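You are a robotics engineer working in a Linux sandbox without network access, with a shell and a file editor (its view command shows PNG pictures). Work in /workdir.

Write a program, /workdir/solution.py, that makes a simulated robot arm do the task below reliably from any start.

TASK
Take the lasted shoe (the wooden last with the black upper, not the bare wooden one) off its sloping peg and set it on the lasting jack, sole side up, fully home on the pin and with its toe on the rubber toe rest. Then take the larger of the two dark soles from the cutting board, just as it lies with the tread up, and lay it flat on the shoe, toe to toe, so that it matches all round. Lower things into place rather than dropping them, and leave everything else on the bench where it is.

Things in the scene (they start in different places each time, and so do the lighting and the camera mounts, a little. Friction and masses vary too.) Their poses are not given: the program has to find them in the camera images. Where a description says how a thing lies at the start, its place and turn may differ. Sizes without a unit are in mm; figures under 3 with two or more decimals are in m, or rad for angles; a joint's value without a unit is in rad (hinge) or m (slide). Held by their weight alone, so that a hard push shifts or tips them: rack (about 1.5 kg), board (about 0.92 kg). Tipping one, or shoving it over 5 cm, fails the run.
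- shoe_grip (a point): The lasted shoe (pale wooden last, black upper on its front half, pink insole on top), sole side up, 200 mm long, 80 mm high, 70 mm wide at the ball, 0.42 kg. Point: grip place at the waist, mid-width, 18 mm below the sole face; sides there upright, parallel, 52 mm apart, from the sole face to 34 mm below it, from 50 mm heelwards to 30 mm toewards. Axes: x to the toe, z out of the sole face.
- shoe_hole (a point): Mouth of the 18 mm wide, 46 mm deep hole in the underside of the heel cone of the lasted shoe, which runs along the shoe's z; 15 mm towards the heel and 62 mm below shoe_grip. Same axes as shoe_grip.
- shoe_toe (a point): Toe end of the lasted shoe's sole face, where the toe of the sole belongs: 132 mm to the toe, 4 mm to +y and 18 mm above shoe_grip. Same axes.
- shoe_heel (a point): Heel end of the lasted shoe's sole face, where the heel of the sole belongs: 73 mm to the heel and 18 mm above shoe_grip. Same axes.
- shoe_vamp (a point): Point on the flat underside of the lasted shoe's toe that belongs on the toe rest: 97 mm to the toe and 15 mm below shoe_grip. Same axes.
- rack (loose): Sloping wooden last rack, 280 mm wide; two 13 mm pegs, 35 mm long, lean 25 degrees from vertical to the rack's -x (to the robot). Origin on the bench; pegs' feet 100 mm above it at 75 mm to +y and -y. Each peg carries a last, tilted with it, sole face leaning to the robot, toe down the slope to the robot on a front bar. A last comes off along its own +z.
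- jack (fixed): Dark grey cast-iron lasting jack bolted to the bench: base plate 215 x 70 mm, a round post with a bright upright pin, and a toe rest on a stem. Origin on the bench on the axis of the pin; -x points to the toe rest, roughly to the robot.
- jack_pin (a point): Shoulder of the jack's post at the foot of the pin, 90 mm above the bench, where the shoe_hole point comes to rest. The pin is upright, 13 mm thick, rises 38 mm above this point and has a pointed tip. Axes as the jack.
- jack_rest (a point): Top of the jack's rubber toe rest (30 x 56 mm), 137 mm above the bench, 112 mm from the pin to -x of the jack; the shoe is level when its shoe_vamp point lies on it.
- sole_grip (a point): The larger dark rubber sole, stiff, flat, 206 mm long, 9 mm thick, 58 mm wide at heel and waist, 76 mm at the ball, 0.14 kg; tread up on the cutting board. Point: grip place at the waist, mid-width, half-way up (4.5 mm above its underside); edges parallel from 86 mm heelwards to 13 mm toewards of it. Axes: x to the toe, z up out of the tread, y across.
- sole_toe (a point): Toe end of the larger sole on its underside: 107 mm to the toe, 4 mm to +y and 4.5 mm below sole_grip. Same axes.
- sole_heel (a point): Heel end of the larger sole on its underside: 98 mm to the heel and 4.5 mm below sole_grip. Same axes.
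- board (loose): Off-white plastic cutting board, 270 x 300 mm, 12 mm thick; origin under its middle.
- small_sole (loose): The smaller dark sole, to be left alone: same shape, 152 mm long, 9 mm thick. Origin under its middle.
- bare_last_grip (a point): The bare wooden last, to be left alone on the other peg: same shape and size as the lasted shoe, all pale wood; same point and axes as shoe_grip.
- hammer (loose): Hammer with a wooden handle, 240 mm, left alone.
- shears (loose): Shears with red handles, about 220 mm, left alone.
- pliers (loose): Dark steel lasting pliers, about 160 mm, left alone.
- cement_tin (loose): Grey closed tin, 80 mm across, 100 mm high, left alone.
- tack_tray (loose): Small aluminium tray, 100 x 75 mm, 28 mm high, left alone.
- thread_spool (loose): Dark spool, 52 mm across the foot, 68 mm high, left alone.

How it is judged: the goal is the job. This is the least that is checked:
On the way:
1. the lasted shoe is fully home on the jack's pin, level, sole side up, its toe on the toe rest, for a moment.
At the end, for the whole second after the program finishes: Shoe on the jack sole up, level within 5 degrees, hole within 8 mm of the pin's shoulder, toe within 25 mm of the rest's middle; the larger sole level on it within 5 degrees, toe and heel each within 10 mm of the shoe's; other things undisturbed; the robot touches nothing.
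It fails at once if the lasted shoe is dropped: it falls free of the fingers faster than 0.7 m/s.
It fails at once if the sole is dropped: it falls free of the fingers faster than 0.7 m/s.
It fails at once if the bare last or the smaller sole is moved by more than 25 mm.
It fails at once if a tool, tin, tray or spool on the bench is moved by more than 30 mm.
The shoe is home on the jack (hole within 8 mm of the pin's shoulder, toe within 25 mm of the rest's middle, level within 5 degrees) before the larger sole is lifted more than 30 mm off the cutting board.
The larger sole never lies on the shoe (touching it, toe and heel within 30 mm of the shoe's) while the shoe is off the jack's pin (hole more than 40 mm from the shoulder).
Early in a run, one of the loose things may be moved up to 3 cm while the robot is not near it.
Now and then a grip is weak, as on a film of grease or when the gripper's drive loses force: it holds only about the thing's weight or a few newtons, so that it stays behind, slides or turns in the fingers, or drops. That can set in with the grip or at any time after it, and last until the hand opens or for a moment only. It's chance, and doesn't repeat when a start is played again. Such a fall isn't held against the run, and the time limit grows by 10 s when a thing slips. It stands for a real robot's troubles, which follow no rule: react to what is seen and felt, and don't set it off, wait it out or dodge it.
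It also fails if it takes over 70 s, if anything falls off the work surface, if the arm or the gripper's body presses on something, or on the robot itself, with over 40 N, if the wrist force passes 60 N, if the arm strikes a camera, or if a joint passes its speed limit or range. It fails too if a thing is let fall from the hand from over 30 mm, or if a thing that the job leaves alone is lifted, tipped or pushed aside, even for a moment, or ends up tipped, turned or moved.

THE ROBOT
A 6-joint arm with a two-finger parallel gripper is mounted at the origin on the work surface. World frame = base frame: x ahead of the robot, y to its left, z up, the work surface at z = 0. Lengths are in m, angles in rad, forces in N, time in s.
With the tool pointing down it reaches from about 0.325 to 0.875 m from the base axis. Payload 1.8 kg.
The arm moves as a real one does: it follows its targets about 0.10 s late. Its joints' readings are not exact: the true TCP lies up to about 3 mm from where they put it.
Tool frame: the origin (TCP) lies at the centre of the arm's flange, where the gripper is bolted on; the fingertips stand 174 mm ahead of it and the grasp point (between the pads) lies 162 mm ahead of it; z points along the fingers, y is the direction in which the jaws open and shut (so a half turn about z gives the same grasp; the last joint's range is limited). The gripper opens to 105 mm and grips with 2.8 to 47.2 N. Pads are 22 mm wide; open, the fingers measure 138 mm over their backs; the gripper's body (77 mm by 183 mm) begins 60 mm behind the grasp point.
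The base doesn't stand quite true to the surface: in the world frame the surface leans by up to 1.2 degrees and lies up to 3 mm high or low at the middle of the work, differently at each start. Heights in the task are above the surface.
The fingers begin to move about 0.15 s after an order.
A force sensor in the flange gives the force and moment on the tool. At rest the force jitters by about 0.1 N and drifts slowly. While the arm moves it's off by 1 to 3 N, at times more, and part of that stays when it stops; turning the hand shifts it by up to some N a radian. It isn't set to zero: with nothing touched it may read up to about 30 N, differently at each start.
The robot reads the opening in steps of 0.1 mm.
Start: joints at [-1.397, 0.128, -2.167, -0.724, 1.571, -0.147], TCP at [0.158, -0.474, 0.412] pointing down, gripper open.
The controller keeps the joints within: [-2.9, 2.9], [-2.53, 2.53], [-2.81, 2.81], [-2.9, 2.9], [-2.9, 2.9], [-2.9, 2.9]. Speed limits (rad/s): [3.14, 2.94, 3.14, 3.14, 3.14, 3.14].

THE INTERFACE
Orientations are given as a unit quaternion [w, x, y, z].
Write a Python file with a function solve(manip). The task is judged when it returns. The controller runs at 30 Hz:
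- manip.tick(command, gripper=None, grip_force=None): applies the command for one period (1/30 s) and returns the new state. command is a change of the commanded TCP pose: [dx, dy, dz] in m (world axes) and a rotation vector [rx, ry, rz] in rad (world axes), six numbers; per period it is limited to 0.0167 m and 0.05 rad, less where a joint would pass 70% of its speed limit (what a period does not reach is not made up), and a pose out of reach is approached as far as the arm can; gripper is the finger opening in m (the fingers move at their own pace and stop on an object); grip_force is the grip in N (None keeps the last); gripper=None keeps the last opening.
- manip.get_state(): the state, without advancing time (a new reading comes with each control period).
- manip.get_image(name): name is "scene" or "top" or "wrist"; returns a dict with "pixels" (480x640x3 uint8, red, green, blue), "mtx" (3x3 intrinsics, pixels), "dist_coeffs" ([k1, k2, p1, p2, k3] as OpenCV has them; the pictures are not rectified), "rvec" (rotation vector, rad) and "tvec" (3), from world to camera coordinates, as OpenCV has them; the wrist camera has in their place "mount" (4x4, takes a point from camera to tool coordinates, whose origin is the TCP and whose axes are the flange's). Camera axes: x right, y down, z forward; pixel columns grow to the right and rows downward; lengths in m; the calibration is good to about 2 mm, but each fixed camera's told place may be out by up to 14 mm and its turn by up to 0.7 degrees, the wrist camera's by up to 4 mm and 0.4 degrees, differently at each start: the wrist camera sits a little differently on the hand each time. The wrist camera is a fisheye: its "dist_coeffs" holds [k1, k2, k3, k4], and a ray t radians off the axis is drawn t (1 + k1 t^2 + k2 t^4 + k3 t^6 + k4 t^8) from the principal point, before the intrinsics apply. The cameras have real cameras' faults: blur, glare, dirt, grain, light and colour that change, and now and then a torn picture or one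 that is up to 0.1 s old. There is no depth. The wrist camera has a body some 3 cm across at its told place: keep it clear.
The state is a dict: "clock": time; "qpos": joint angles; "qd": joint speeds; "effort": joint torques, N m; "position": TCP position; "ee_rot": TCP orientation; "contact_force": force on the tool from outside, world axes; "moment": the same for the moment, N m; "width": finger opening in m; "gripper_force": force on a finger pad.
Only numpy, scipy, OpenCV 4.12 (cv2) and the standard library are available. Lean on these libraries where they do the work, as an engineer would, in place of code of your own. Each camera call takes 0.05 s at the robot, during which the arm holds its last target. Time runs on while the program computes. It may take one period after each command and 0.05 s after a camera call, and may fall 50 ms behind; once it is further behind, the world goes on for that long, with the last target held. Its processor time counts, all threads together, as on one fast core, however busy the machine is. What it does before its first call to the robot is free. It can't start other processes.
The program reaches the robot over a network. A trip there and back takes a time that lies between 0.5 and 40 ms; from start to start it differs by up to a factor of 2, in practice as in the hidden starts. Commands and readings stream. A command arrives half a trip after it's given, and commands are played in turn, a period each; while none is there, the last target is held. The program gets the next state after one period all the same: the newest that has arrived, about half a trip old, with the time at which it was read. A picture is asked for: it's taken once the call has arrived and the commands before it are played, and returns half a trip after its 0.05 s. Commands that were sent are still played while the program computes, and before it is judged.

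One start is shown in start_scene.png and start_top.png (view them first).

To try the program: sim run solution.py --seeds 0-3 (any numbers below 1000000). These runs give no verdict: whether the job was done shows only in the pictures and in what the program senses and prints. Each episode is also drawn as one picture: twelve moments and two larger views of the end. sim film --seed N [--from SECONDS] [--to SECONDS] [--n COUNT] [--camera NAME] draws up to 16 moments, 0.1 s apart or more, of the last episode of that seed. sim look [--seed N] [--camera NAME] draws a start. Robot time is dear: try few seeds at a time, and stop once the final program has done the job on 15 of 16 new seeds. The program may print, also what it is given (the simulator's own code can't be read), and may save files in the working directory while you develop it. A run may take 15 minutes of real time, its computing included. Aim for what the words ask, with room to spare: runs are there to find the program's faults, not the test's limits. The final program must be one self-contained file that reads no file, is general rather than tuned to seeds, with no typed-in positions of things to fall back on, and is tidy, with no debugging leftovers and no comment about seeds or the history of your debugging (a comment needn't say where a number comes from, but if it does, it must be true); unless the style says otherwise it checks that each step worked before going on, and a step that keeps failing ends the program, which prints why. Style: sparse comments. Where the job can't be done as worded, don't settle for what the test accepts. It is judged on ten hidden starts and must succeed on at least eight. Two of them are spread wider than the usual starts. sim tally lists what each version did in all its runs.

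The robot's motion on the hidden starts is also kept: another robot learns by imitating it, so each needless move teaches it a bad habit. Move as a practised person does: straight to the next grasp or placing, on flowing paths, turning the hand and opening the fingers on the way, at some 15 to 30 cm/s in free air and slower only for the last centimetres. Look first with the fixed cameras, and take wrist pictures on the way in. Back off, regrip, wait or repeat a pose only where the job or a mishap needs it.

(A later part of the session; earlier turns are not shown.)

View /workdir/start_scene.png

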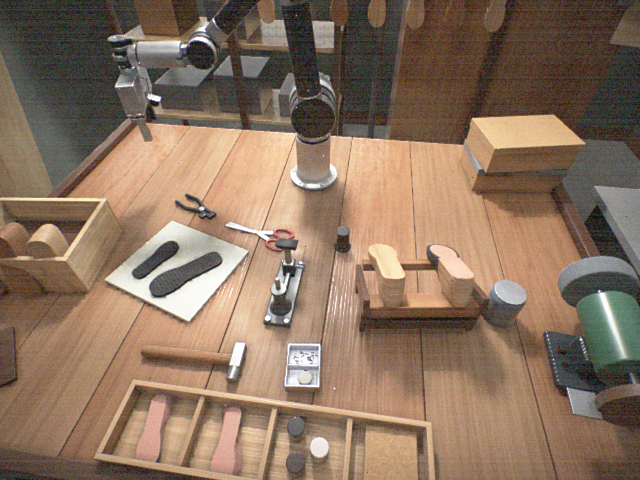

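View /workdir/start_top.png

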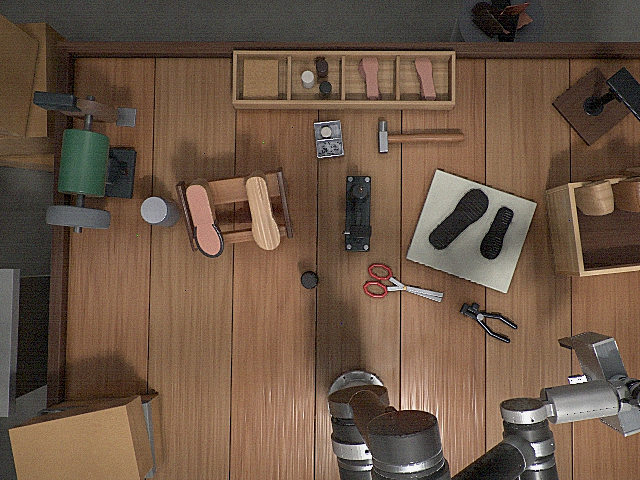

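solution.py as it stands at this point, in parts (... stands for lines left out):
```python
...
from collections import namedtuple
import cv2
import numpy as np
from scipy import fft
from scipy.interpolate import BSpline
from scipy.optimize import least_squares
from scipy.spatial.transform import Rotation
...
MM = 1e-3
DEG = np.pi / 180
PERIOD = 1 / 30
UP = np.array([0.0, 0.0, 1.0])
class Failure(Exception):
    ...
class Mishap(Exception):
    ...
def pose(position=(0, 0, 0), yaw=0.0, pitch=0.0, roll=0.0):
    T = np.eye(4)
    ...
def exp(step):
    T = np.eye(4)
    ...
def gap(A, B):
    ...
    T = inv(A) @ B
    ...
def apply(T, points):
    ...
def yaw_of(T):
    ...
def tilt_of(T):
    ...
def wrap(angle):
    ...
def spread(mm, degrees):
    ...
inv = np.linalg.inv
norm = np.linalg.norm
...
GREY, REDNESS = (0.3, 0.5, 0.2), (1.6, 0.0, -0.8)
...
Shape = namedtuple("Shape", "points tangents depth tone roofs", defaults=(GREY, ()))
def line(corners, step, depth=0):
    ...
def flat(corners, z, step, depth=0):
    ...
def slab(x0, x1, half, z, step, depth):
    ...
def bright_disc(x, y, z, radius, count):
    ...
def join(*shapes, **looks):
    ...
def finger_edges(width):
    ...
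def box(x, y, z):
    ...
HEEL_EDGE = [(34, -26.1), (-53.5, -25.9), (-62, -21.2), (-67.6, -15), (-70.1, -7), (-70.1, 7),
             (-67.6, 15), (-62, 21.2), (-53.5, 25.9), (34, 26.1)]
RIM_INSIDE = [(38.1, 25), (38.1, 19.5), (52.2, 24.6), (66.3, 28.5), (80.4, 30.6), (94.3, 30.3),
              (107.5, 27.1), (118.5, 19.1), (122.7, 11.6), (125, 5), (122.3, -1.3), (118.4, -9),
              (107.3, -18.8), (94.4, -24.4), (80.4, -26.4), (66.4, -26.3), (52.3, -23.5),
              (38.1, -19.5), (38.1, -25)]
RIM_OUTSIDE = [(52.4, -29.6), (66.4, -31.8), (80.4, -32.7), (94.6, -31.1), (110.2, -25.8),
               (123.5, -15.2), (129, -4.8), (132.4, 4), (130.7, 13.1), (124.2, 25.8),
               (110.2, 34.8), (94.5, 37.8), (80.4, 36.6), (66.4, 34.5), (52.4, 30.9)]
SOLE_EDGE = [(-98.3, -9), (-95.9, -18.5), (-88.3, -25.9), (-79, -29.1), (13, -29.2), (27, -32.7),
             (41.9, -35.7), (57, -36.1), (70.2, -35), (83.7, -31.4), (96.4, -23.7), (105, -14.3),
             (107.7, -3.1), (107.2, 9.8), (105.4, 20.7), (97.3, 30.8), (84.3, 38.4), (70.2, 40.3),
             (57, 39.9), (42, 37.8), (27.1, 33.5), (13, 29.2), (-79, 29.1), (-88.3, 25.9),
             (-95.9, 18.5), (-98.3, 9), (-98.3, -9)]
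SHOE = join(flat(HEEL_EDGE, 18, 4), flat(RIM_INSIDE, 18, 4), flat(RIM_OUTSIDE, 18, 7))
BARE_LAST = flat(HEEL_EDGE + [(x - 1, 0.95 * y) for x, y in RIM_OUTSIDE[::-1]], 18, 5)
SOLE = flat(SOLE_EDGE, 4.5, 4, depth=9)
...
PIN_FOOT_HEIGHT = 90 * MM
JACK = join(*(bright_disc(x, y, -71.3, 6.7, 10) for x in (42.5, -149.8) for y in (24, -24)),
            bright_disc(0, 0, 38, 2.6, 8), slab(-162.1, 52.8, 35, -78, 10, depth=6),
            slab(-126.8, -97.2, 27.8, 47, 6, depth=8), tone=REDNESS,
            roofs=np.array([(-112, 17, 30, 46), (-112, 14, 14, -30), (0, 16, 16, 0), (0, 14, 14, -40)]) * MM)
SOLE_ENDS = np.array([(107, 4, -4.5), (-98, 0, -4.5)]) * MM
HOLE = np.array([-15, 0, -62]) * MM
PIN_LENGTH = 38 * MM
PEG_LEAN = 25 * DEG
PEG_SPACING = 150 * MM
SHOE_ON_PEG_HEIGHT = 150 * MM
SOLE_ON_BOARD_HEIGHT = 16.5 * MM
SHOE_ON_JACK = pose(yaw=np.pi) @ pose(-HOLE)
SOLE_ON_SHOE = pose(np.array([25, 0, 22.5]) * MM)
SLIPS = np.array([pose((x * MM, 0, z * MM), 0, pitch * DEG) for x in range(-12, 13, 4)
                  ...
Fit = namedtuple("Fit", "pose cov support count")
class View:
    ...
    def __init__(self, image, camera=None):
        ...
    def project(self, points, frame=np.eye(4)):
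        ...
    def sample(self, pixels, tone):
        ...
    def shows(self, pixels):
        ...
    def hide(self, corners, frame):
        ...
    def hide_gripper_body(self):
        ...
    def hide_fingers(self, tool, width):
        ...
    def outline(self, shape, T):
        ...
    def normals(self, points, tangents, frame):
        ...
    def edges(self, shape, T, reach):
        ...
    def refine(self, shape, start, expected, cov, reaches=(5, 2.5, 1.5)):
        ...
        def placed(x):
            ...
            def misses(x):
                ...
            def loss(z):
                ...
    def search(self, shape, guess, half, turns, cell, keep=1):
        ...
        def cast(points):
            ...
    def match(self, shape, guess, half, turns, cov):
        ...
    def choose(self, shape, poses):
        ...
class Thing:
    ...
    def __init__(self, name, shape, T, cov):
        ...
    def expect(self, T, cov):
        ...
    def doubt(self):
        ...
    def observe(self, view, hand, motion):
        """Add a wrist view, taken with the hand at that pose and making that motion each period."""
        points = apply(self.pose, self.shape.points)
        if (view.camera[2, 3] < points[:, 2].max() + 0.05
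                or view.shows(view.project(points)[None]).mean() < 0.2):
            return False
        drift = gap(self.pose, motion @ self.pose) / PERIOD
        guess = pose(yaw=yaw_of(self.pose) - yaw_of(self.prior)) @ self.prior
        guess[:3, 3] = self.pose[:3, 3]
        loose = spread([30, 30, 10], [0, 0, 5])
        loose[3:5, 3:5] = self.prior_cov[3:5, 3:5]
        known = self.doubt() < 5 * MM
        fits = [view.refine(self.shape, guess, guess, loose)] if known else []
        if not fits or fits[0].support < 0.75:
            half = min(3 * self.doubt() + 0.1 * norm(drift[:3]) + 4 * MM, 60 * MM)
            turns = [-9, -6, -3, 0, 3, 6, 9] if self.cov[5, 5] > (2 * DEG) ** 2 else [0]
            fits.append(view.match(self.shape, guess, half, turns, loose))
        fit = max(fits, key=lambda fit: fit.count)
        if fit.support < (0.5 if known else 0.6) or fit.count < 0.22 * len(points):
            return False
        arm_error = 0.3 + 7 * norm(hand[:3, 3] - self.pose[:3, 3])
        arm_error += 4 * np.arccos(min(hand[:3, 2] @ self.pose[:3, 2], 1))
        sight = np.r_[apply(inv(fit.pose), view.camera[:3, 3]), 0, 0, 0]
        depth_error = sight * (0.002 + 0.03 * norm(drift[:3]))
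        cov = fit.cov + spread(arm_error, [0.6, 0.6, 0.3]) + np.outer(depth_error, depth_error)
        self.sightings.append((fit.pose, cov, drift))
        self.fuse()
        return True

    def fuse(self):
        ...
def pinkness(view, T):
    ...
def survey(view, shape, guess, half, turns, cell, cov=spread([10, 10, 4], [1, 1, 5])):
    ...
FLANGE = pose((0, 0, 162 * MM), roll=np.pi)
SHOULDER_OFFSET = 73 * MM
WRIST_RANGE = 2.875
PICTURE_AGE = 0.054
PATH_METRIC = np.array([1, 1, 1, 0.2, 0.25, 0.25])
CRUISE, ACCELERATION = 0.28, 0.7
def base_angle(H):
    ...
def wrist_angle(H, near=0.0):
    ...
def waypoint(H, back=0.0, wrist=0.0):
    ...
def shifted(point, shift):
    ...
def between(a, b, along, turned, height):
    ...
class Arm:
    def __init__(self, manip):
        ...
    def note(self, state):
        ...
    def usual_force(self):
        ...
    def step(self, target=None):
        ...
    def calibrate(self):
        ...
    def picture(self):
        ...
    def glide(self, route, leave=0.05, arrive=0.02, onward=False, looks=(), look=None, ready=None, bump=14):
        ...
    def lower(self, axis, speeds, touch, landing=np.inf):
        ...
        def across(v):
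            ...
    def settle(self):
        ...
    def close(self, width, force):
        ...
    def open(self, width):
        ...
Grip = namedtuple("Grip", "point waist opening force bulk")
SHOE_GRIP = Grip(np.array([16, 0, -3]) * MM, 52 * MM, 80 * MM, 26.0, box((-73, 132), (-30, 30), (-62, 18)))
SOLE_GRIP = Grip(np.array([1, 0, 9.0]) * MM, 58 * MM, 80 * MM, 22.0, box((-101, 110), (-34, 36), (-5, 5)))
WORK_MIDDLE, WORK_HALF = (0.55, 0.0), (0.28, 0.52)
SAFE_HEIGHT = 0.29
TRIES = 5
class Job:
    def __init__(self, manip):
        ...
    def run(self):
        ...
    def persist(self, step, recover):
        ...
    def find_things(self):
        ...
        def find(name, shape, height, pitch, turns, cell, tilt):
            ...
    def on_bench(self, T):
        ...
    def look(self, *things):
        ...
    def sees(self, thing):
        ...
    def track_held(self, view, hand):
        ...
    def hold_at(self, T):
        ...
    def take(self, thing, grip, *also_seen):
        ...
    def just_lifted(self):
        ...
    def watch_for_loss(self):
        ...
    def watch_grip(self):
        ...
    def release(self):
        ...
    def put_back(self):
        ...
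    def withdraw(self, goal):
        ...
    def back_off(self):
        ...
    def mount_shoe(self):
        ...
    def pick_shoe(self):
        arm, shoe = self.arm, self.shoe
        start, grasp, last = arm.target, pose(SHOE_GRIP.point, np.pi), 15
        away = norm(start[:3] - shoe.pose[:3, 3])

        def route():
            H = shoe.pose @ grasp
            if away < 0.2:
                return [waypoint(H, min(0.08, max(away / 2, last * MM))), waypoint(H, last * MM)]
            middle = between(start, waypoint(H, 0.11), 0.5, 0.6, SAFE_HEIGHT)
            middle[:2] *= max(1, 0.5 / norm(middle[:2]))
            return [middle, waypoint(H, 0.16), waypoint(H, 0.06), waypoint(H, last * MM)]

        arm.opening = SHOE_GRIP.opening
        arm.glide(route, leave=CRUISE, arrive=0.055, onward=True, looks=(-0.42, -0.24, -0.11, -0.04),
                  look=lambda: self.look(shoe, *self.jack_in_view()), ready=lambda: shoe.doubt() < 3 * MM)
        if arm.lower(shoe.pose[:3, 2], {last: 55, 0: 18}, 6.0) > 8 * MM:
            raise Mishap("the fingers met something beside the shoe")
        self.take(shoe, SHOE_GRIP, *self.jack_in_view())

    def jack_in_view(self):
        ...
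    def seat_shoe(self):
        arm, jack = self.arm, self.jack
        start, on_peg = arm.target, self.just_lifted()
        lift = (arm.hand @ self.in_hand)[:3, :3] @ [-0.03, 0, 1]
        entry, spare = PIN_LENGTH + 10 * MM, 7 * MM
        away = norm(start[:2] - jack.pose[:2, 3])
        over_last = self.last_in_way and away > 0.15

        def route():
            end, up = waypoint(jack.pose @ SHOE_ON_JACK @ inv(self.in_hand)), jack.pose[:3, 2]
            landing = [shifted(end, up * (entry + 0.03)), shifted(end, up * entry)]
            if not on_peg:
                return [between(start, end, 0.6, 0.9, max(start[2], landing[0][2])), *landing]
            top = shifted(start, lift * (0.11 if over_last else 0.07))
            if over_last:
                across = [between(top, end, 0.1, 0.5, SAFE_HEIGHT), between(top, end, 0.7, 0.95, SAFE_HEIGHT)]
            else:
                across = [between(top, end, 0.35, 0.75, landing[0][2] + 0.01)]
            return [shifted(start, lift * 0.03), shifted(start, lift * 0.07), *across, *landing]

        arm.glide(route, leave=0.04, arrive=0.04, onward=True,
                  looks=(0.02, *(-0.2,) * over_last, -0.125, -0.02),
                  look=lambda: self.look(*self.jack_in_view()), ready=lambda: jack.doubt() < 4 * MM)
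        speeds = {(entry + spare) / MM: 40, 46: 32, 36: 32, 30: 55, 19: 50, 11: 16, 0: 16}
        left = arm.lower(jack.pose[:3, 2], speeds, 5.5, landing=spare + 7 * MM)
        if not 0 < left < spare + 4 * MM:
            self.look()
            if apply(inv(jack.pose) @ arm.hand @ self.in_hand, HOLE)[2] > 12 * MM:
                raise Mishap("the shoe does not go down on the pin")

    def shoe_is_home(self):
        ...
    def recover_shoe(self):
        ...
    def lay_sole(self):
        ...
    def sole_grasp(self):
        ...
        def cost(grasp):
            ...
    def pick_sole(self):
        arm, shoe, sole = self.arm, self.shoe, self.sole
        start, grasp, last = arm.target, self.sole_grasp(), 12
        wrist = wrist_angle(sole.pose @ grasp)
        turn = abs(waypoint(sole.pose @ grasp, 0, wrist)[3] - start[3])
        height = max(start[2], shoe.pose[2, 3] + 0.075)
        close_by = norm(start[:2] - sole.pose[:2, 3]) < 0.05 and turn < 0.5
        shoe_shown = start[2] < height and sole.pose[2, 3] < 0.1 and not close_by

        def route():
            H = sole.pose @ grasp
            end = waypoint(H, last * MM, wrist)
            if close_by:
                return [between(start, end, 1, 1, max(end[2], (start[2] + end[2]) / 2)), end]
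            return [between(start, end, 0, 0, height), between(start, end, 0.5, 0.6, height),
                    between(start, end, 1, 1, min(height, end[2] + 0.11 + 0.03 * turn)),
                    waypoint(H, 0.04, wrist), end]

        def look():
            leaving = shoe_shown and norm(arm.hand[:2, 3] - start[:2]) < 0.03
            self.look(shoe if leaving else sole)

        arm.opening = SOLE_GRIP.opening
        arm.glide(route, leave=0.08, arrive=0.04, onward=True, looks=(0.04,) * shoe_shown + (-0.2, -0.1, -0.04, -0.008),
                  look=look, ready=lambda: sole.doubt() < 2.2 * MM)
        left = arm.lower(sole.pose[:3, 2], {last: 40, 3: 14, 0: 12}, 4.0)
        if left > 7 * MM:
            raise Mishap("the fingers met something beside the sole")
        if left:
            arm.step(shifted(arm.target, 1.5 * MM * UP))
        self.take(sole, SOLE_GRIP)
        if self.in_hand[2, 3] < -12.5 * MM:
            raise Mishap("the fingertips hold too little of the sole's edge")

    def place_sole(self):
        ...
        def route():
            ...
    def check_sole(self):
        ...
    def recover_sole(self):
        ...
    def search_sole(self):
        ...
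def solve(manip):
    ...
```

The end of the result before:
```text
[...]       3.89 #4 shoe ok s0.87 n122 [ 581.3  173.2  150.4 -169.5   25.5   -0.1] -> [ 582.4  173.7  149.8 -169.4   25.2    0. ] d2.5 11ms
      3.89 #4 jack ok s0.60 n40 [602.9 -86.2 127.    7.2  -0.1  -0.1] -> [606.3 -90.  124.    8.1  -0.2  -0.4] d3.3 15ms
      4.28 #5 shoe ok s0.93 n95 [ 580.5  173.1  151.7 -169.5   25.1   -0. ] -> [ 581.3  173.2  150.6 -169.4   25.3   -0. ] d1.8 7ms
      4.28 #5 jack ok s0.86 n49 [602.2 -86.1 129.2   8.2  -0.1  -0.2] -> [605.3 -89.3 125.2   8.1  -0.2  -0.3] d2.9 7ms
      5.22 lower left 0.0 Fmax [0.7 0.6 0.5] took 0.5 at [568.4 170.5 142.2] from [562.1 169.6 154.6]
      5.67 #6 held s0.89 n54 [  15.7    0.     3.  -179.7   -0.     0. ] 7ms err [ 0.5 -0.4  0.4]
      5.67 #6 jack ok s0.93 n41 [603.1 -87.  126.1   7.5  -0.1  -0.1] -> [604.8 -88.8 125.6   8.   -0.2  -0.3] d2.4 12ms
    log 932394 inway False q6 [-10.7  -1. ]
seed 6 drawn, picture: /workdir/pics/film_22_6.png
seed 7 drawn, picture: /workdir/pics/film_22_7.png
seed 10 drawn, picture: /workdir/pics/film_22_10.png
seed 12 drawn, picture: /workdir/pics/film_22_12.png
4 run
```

```bash
cd /workdir; python3 - <<'E'
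s=open('solution.py').read()
s=s.replace("over_last = self.last_in_way and away > 0.15","over_last = bool(self.last_in_way and away > 0.15)")
s=s.replace("looks=(0.02, *(-0.2,) * over_last, -0.125, -0.02)","looks=(0.02, -0.2, -0.125, -0.02) if over_last else (0.02, -0.125, -0.02)")
s=s.replace("looks=(0.04,) * shoe_shown + (-0.2,","looks=(*([0.04] if shoe_shown else []), -0.2,")
s=s.replace("0.3 + 7 * norm(hand","0.2 + 12 * norm(hand").replace("arm_error += 4 *","arm_error += 9 *").replace("jack.doubt() < 4 * MM","jack.doubt() < 5 * MM").replace("known = self.doubt() < 5 * MM","known = self.doubt() < 6 * MM").replace("shoe.doubt() < 3 * MM","shoe.doubt() < 3.5 * MM")
open('solution.py','w').write(s)
E
cat > mock.py <<'E'
import solution as S,sys,io,contextlib
from solution import *
np.set_printoptions(suppress=True,linewidth=200,precision=0)
def cloud(x,y,z,d=6):
    g=[np.linspace(a,b,max(2,int((b-a)/d)+1)) for a,b in(x,y,z)];P=np.stack(np.meshgrid(*g),-1).reshape(-1,3);lo,hi=np.array([x,y,z]).T
    return P[((P==lo)|(P==hi)).any(1)]*MM
LAST=[((-70,40),(-26,26),(-20,18)),((-50,20),(-20,20),(-62,-20)),((40,130),(-33,37),(-16,18))]
def dist(P,T,boxes):
    Q=apply(inv(T),P)/MM;return min(norm(np.maximum(np.maximum(np.array(b)[:,0]-Q,Q-np.array(b)[:,1]),0),axis=1).min() for b in boxes)
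BODY=np.vstack([cloud((-38,38),(-92,92),(60,130),12),cloud((55,85),(-32,-2),(126,156),15)]);SH=np.vstack([cloud(*b,10) for b in LAST]);SO=cloud((-98,107),(-33,36),(-4.5,4.5),10)
FING=np.vstack([cloud((-12,12),y,(-12,60),12) for y in((-56,-40),(40,56))])
class M:
    def __init__(s,seed,fault=None):
        r=s.r=np.random.default_rng(seed);u=r.uniform;s.t=0;s.fault=fault
        s.cmd=pose((.158,-.474,.412),-1.25,0,np.pi);s.q=[s.cmd]*3;s.w=.105;s.g=[.105]*5;s.held=None;s.force=20
        s.T={'jack':pose((u(.52,.7),u(-.09,.12),.09),u(-10,38)*DEG)};jy=s.T['jack'][1,3]
        rack=pose((u(.47,.58),jy+u(.23,.4),0),u(-15,32)*DEG);s.far=r.random()<.5;sg=1 if s.far else -1
        s.T['shoe'],s.bare=[rack@pose((0,k*.075,.15),np.pi,PEG_LEAN) for k in(sg,-sg)];s.rack=rack
        s.T['sole']=pose((u(.47,.59),min(jy-u(.17,.35),-.19),.0165),(u(-38,18)+180*(r.random()<.5))*DEG);s.cl={};s.log=[];s.n=0
    def hand(s): return s.q[0]@inv(FLANGE)
    def get_state(s):
        T=s.q[0];q=Rotation.from_matrix(T[:3,:3]).as_quat();F=np.zeros(3)
        if s.held:
            o=s.hand()@s.ih;sup=s.T['jack']@SHOE_ON_JACK if s.held=='shoe' else s.T['shoe']@SOLE_ON_SHOE
            if norm(o[:2,3]-sup[:2,3])<.02: F[2]=max(0,sup[2,3]-o[2,3])*6000
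        weak=s.fault=='weak'+str(s.held) and s.ht>3
        return dict(clock=s.t,position=T[:3,3],ee_rot=np.roll(q,1),contact_force=F,width=s.w,gripper_force=(5 if weak else s.force) if s.held else 0)
    def get_image(s,n): s.t+=.06;return dict(mount=np.eye(4),mtx=np.eye(3),dist_coeffs=np.zeros(4),pixels=np.zeros((8,8,3),np.uint8))
    def tick(s,c,g,f):
        s.t+=PERIOD;T=s.cmd.copy();T[:3,3]+=c[:3];T[:3,:3]=Rotation.from_rotvec(c[3:]).as_matrix()@T[:3,:3];s.cmd=T;s.q=s.q[1:]+[T];s.force=f or s.force
        s.g=s.g[1:]+[s.g[-1] if g is None else g];w=s.w+np.clip(s.g[0]-s.w,-.006,.006);H=s.hand()
        if s.held:
            s.ht+=1;s.T[s.held]=H@s.ih
            if s.fault=='turn'+s.held and s.ht==35: s.ih=pose((0,0,0),0,-25*DEG)@s.ih;s.fault=None
            if s.fault=='drop'+s.held and s.ht==45: s.T['sole']=pose((H[0,3],H[1,3]-.05,.0045),yaw_of(s.T['sole'])+.4);s.held=s.fault=None
            elif w>s.w:
                if s.fault=='weak'+s.held: s.fault=None
                s.held=None
            else: w=s.w
        elif w<s.w:
            for n,W in(('sole',.058),('shoe',.052)):
                if norm(s.T[n][:3,3]-H[:3,3])<.021 and w<=W<s.w: s.held,w,s.ih,s.ht=n,W,inv(H)@s.T[n],0;break
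        s.w=w;s.log.append((s.t,H,norm(c[:3]),norm(c[3:])));s.n+=1
        if s.n%2==0:
            def cl(k,v): s.cl[k]=min(s.cl.get(k,99),v)
            P=apply(H,np.vstack([BODY,FING]));B=apply(H,BODY)
            cl('hand-bare',dist(P,s.bare,LAST))
            if s.held!='shoe': cl('body-shoe',dist(B,s.T['shoe'],LAST))
            if s.held!='shoe' and norm(H[:2,3]-s.T['shoe'][:2,3])>.07: cl('fing-shoe',dist(P,s.T['shoe'],LAST))
            if s.held:
                O=apply(s.T[s.held],SH if s.held=='shoe' else SO);cl('obj-bare',dist(O,s.bare,LAST))
                if s.held=='sole' and norm(s.T['sole'][:2,3]-s.T['shoe'][:2,3])>.05: cl('sole-shoe',dist(O,s.T['shoe'],LAST))
                if s.held=='shoe' and norm(s.T['shoe'][:2,3]-(s.T['jack']@SHOE_ON_JACK)[:2,3])>.008: cl('shoe-jack',dist(O,s.T['jack'],[((-7,7),(-7,7),(0,38)),((-127,-97),(-28,28),(0,47))]))
                if s.held=='shoe':
                    cl('shoe-rack',dist(O,s.rack,[((-100,90),(-142,-128),(0,120)),((-100,90),(128,142),(0,120))]))
                    if not hasattr(s,'peg'): s.peg=s.T['shoe']
                    h=apply(inv(s.peg)@s.T['shoe'],HOLE)-HOLE
                    if h[2]<.038: cl('peg',2.5-norm(h[:2])/MM)
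        return s.get_state()
def find(j):
    m=j.manip
    for n,sh in(('sole',SOLE),('shoe',SHOE),('jack',JACK)): setattr(j,n,Thing(n,sh,pose(np.r_[m.r.normal(0,.01,2),0])@m.T[n],spread(18,1)))
    j.on_peg=j.shoe.pose;j.last_in_way=np.bool_(m.far);j.bare=m.bare;global CUR;CUR=m
def obs(t,view,hand,motion):
    T=CUR.T[t.name]
    if norm(T[:3,3]-t.pose[:3,3])>.06: return False
    t.sightings.append((T,spread(.2+12*norm(hand[:3,3]-T[:3,3]),.3),np.zeros(6)));t.fuse();return True
def srch(j): j.sole.expect(CUR.T['sole'],spread(8,1));return True
Job.find_things=find;Thing.observe=obs;Job.track_held=lambda j,v,h:CUR.held and j.hold_at(CUR.ih);Arm.calibrate=lambda a:setattr(a,'mount',np.eye(4));View.hide=lambda *a:0;Job.search_sole=srch
if __name__=='__main__':
  worst={}
  for seed in range(int(sys.argv[1]),int(sys.argv[2])):
    m=M(seed,sys.argv[3] if len(sys.argv)>3 else None);o=io.StringIO()
    with contextlib.redirect_stdout(o): solve(m)
    e=gap(m.T['shoe']@SOLE_ON_SHOE,m.T['sole']);ev=[l for l in o.getvalue().splitlines() if l[:4] not in('Shoe','Sole','Done')]
    q6=max(abs(wrist_angle(l[1])) for l in m.log)
    print(seed,'far' if m.far else 'near','%.1fs'%m.t,e*[1e3,1e3,1e3,57,57,57],'q6 %.2f'%q6,'step %.3f %.3f'%(max(l[2] for l in m.log),max(l[3] for l in m.log)),{k:round(v) for k,v in m.cl.items() if v<(14 if k!='peg' else 0)},ev)
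E
export OMP_NUM_THREADS=1; python3 mock.py 0 12 >o1 & python3 mock.py 12 24 >o2 & python3 mock.py 24 36 > o3 & (for f in weakshoe weaksole turnshoe turnsole dropsole; do echo $f; python3 mock.py 0 2 $f; done >o4 2>&1); wait; cat o1 o2 o3 o4
```

```text
0 near 20.1s [-0.  0. -0.  0.  0.  0.] q6 2.28 step 0.010 0.044 {'peg': -331} []
1 near 26.4s [ 0.  0. -0. -0.  0. -0.] q6 2.88 step 0.009 0.047 {'peg': -210} ['19.4 s: the sole does not match the shoe']
2 far 19.5s [ 0.  0. -0. -0. -0.  0.] q6 2.41 step 0.009 0.045 {'peg': -420} []
3 far 18.6s [ 0. -0. -0.  0.  0.  0.] q6 0.79 step 0.010 0.035 {'peg': -323} []
4 near 19.3s [ 0. -0. -0.  0. -0. -0.] q6 2.38 step 0.010 0.042 {'peg': -308} []
5 far 21.5s [ 0.  0. -0. -0.  0.  0.] q6 2.31 step 0.010 0.044 {'peg': -341} []
6 near 18.2s [ 0.  0. -0. -0.  0.  0.] q6 0.37 step 0.010 0.026 {'peg': -337} []
7 far 19.1s [ 0.  0. -0. -0.  0. -0.] q6 0.53 step 0.009 0.026 {'peg': -388} []
8 far 19.6s [ 0.  0. -0. -0. -0.  0.] q6 0.79 step 0.010 0.018 {'peg': -453} []
9 near 17.3s [ 0.  0. -0.  0.  0.  0.] q6 0.52 step 0.009 0.033 {'body-shoe': 0, 'fing-shoe': 0, 'peg': -305} []
10 near 20.8s [ 0.  0. -0.  0.  0.  0.] q6 2.28 step 0.010 0.045 {'peg': -292} []
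11 far 18.6s [ 0.  0. -0. -0.  0. -0.] q6 0.67 step 0.010 0.020 {'peg': -344} []
12 near 18.0s [ 0. -0. -0. -0.  0.  0.] q6 0.75 step 0.010 0.025 {'peg': -216} []
13 near 18.0s [ 0. -0. -0.  0.  0. -0.] q6 0.92 step 0.009 0.026 {'peg': -221} []
14 near 18.7s [ 0. -0. -0. -0. -0.  0.] q6 2.56 step 0.009 0.045 {'peg': -276} []
15 near 20.6s [ 0. -0. -0. -0.  0.  0.] q6 2.36 step 0.010 0.045 {'peg': -282} []
16 near 17.3s [-0.  0. -0. -0.  0.  0.] q6 0.79 step 0.010 0.023 {'peg': -269} []
17 far 18.9s [ 0. -0. -0. -0.  0. -0.] q6 0.54 step 0.010 0.032 {'peg': -366} []
18 near 18.2s [ 0.  0. -0.  0.  0.  0.] q6 0.44 step 0.010 0.027 {'peg': -332} []
19 near 20.4s [ 0. -0. -0. -0. -0. -0.] q6 2.44 step 0.010 0.044 {'peg': -230} []
20 far 21.7s [-0.  0. -0.  0.  0.  0.] q6 2.80 step 0.011 0.045 {'peg': -365} []
21 far 19.6s [ 0. -0. -0.  0.  0. -0.] q6 0.69 step 0.009 0.018 {'peg': -458} []
22 near 20.0s [-0. -0. -0. -0.  0.  0.] q6 2.77 step 0.009 0.046 {} []
23 far 19.3s [ 0. -0. -0. -0.  0. -0.] q6 0.42 step 0.010 0.025 {'peg': -452} []
24 near 20.6s [ 0. -0. -0.  0.  0.  0.] q6 2.31 step 0.009 0.045 {'peg': -258} []
25 near 17.4s [-0. -0. -0.  0. -0.  0.] q6 2.82 step 0.010 0.045 {'peg': -152} []
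26 near 25.8s [ 0.  0. -0.  0.  0.  0.] q6 2.88 step 0.011 0.047 {'peg': -300} ['18.7 s: the sole does not match the shoe']
27 far 19.0s [ 0. -0. -0. -0.  0.  0.] q6 0.86 step 0.010 0.024 {'peg': -488} []
28 near 17.7s [ 0.  0. -0.  0.  0. -0.] q6 0.56 step 0.010 0.030 {'peg': -228} []
29 far 19.2s [ 0.  0. -0.  0. -0.  0.] q6 2.74 step 0.009 0.045 {'peg': -316} []
30 far 18.7s [ 0.  0. -0.  0.  0.  0.] q6 0.52 step 0.010 0.026 {} []
31 far 20.3s [ 0.  0. -0.  0. -0. -0.] q6 2.50 step 0.010 0.042 {'peg': -419} []
32 near 18.0s [ 0.  0. -0.  0.  0.  0.] q6 0.41 step 0.011 0.029 {} []
33 near 17.7s [ 0.  0. -0.  0.  0.  0.] q6 0.72 step 0.010 0.035 {'body-shoe': 13, 'fing-shoe': 13, 'peg': -263} []
34 near 20.3s [-0.  0. -0.  0.  0. -0.] q6 2.43 step 0.009 0.044 {} []
35 far 21.9s [ 0.  0. -0.  0.  0.  0.] q6 2.32 step 0.009 0.045 {'peg': -312} []
weakshoe
0 near 23.1s [-0.  0. -0. -0.  0. -0.] q6 2.28 step 0.010 0.044 {'peg': -331} ['5.3 s: the grip on the shoe is too weak']
1 near 29.4s [ 0.  0. -0. -0.  0. -0.] q6 2.88 step 0.009 0.047 {'peg': -210} ['5.5 s: the grip on the shoe is too weak', '22.3 s: the sole does not match the shoe']
weaksole
0 near 23.3s [-0.  0. -0.  0.  0. -0.] q6 2.28 step 0.010 0.044 {'peg': -331} ['14.7 s: the grip on the sole is too weak']
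1 near 29.6s [-0.  0. -0.  0.  0. -0.] q6 2.88 step 0.009 0.047 {'peg': -210} ['13.4 s: the grip on the sole is too weak', '22.6 s: the sole does not match the shoe']
turnshoe
0 near 20.5s [ 0.  0. -0. -0.  0. -0.] q6 2.28 step 0.009 0.044 {'peg': -331} []
1 near 26.8s [ 0.  0. -0.  0.  0. -0.] q6 2.87 step 0.010 0.047 {'peg': -210} ['19.7 s: the sole does not match the shoe']
turnsole
0 near 20.4s [-0.  0. -0. -0.  0.  0.] q6 2.28 step 0.010 0.044 {'peg': -331, 'sole-shoe': 9} []
1 near 26.7s [ 0.  0. -0.  0.  0.  0.] q6 2.85 step 0.009 0.046 {'peg': -210} ['19.7 s: the sole does not match the shoe']
dropsole
0 near 24.1s [-0. -0. -0.  0.  0.  0.] q6 2.28 step 0.010 0.044 {'peg': -331} ['16.1 s: the sole slipped out of the fingers']
1 near 25.1s [ 0.  0. -0. -0.  0. -0.] q6 2.00 step 0.010 0.047 {'peg': -210} ['14.8 s: the sole slipped out of the fingers']
```

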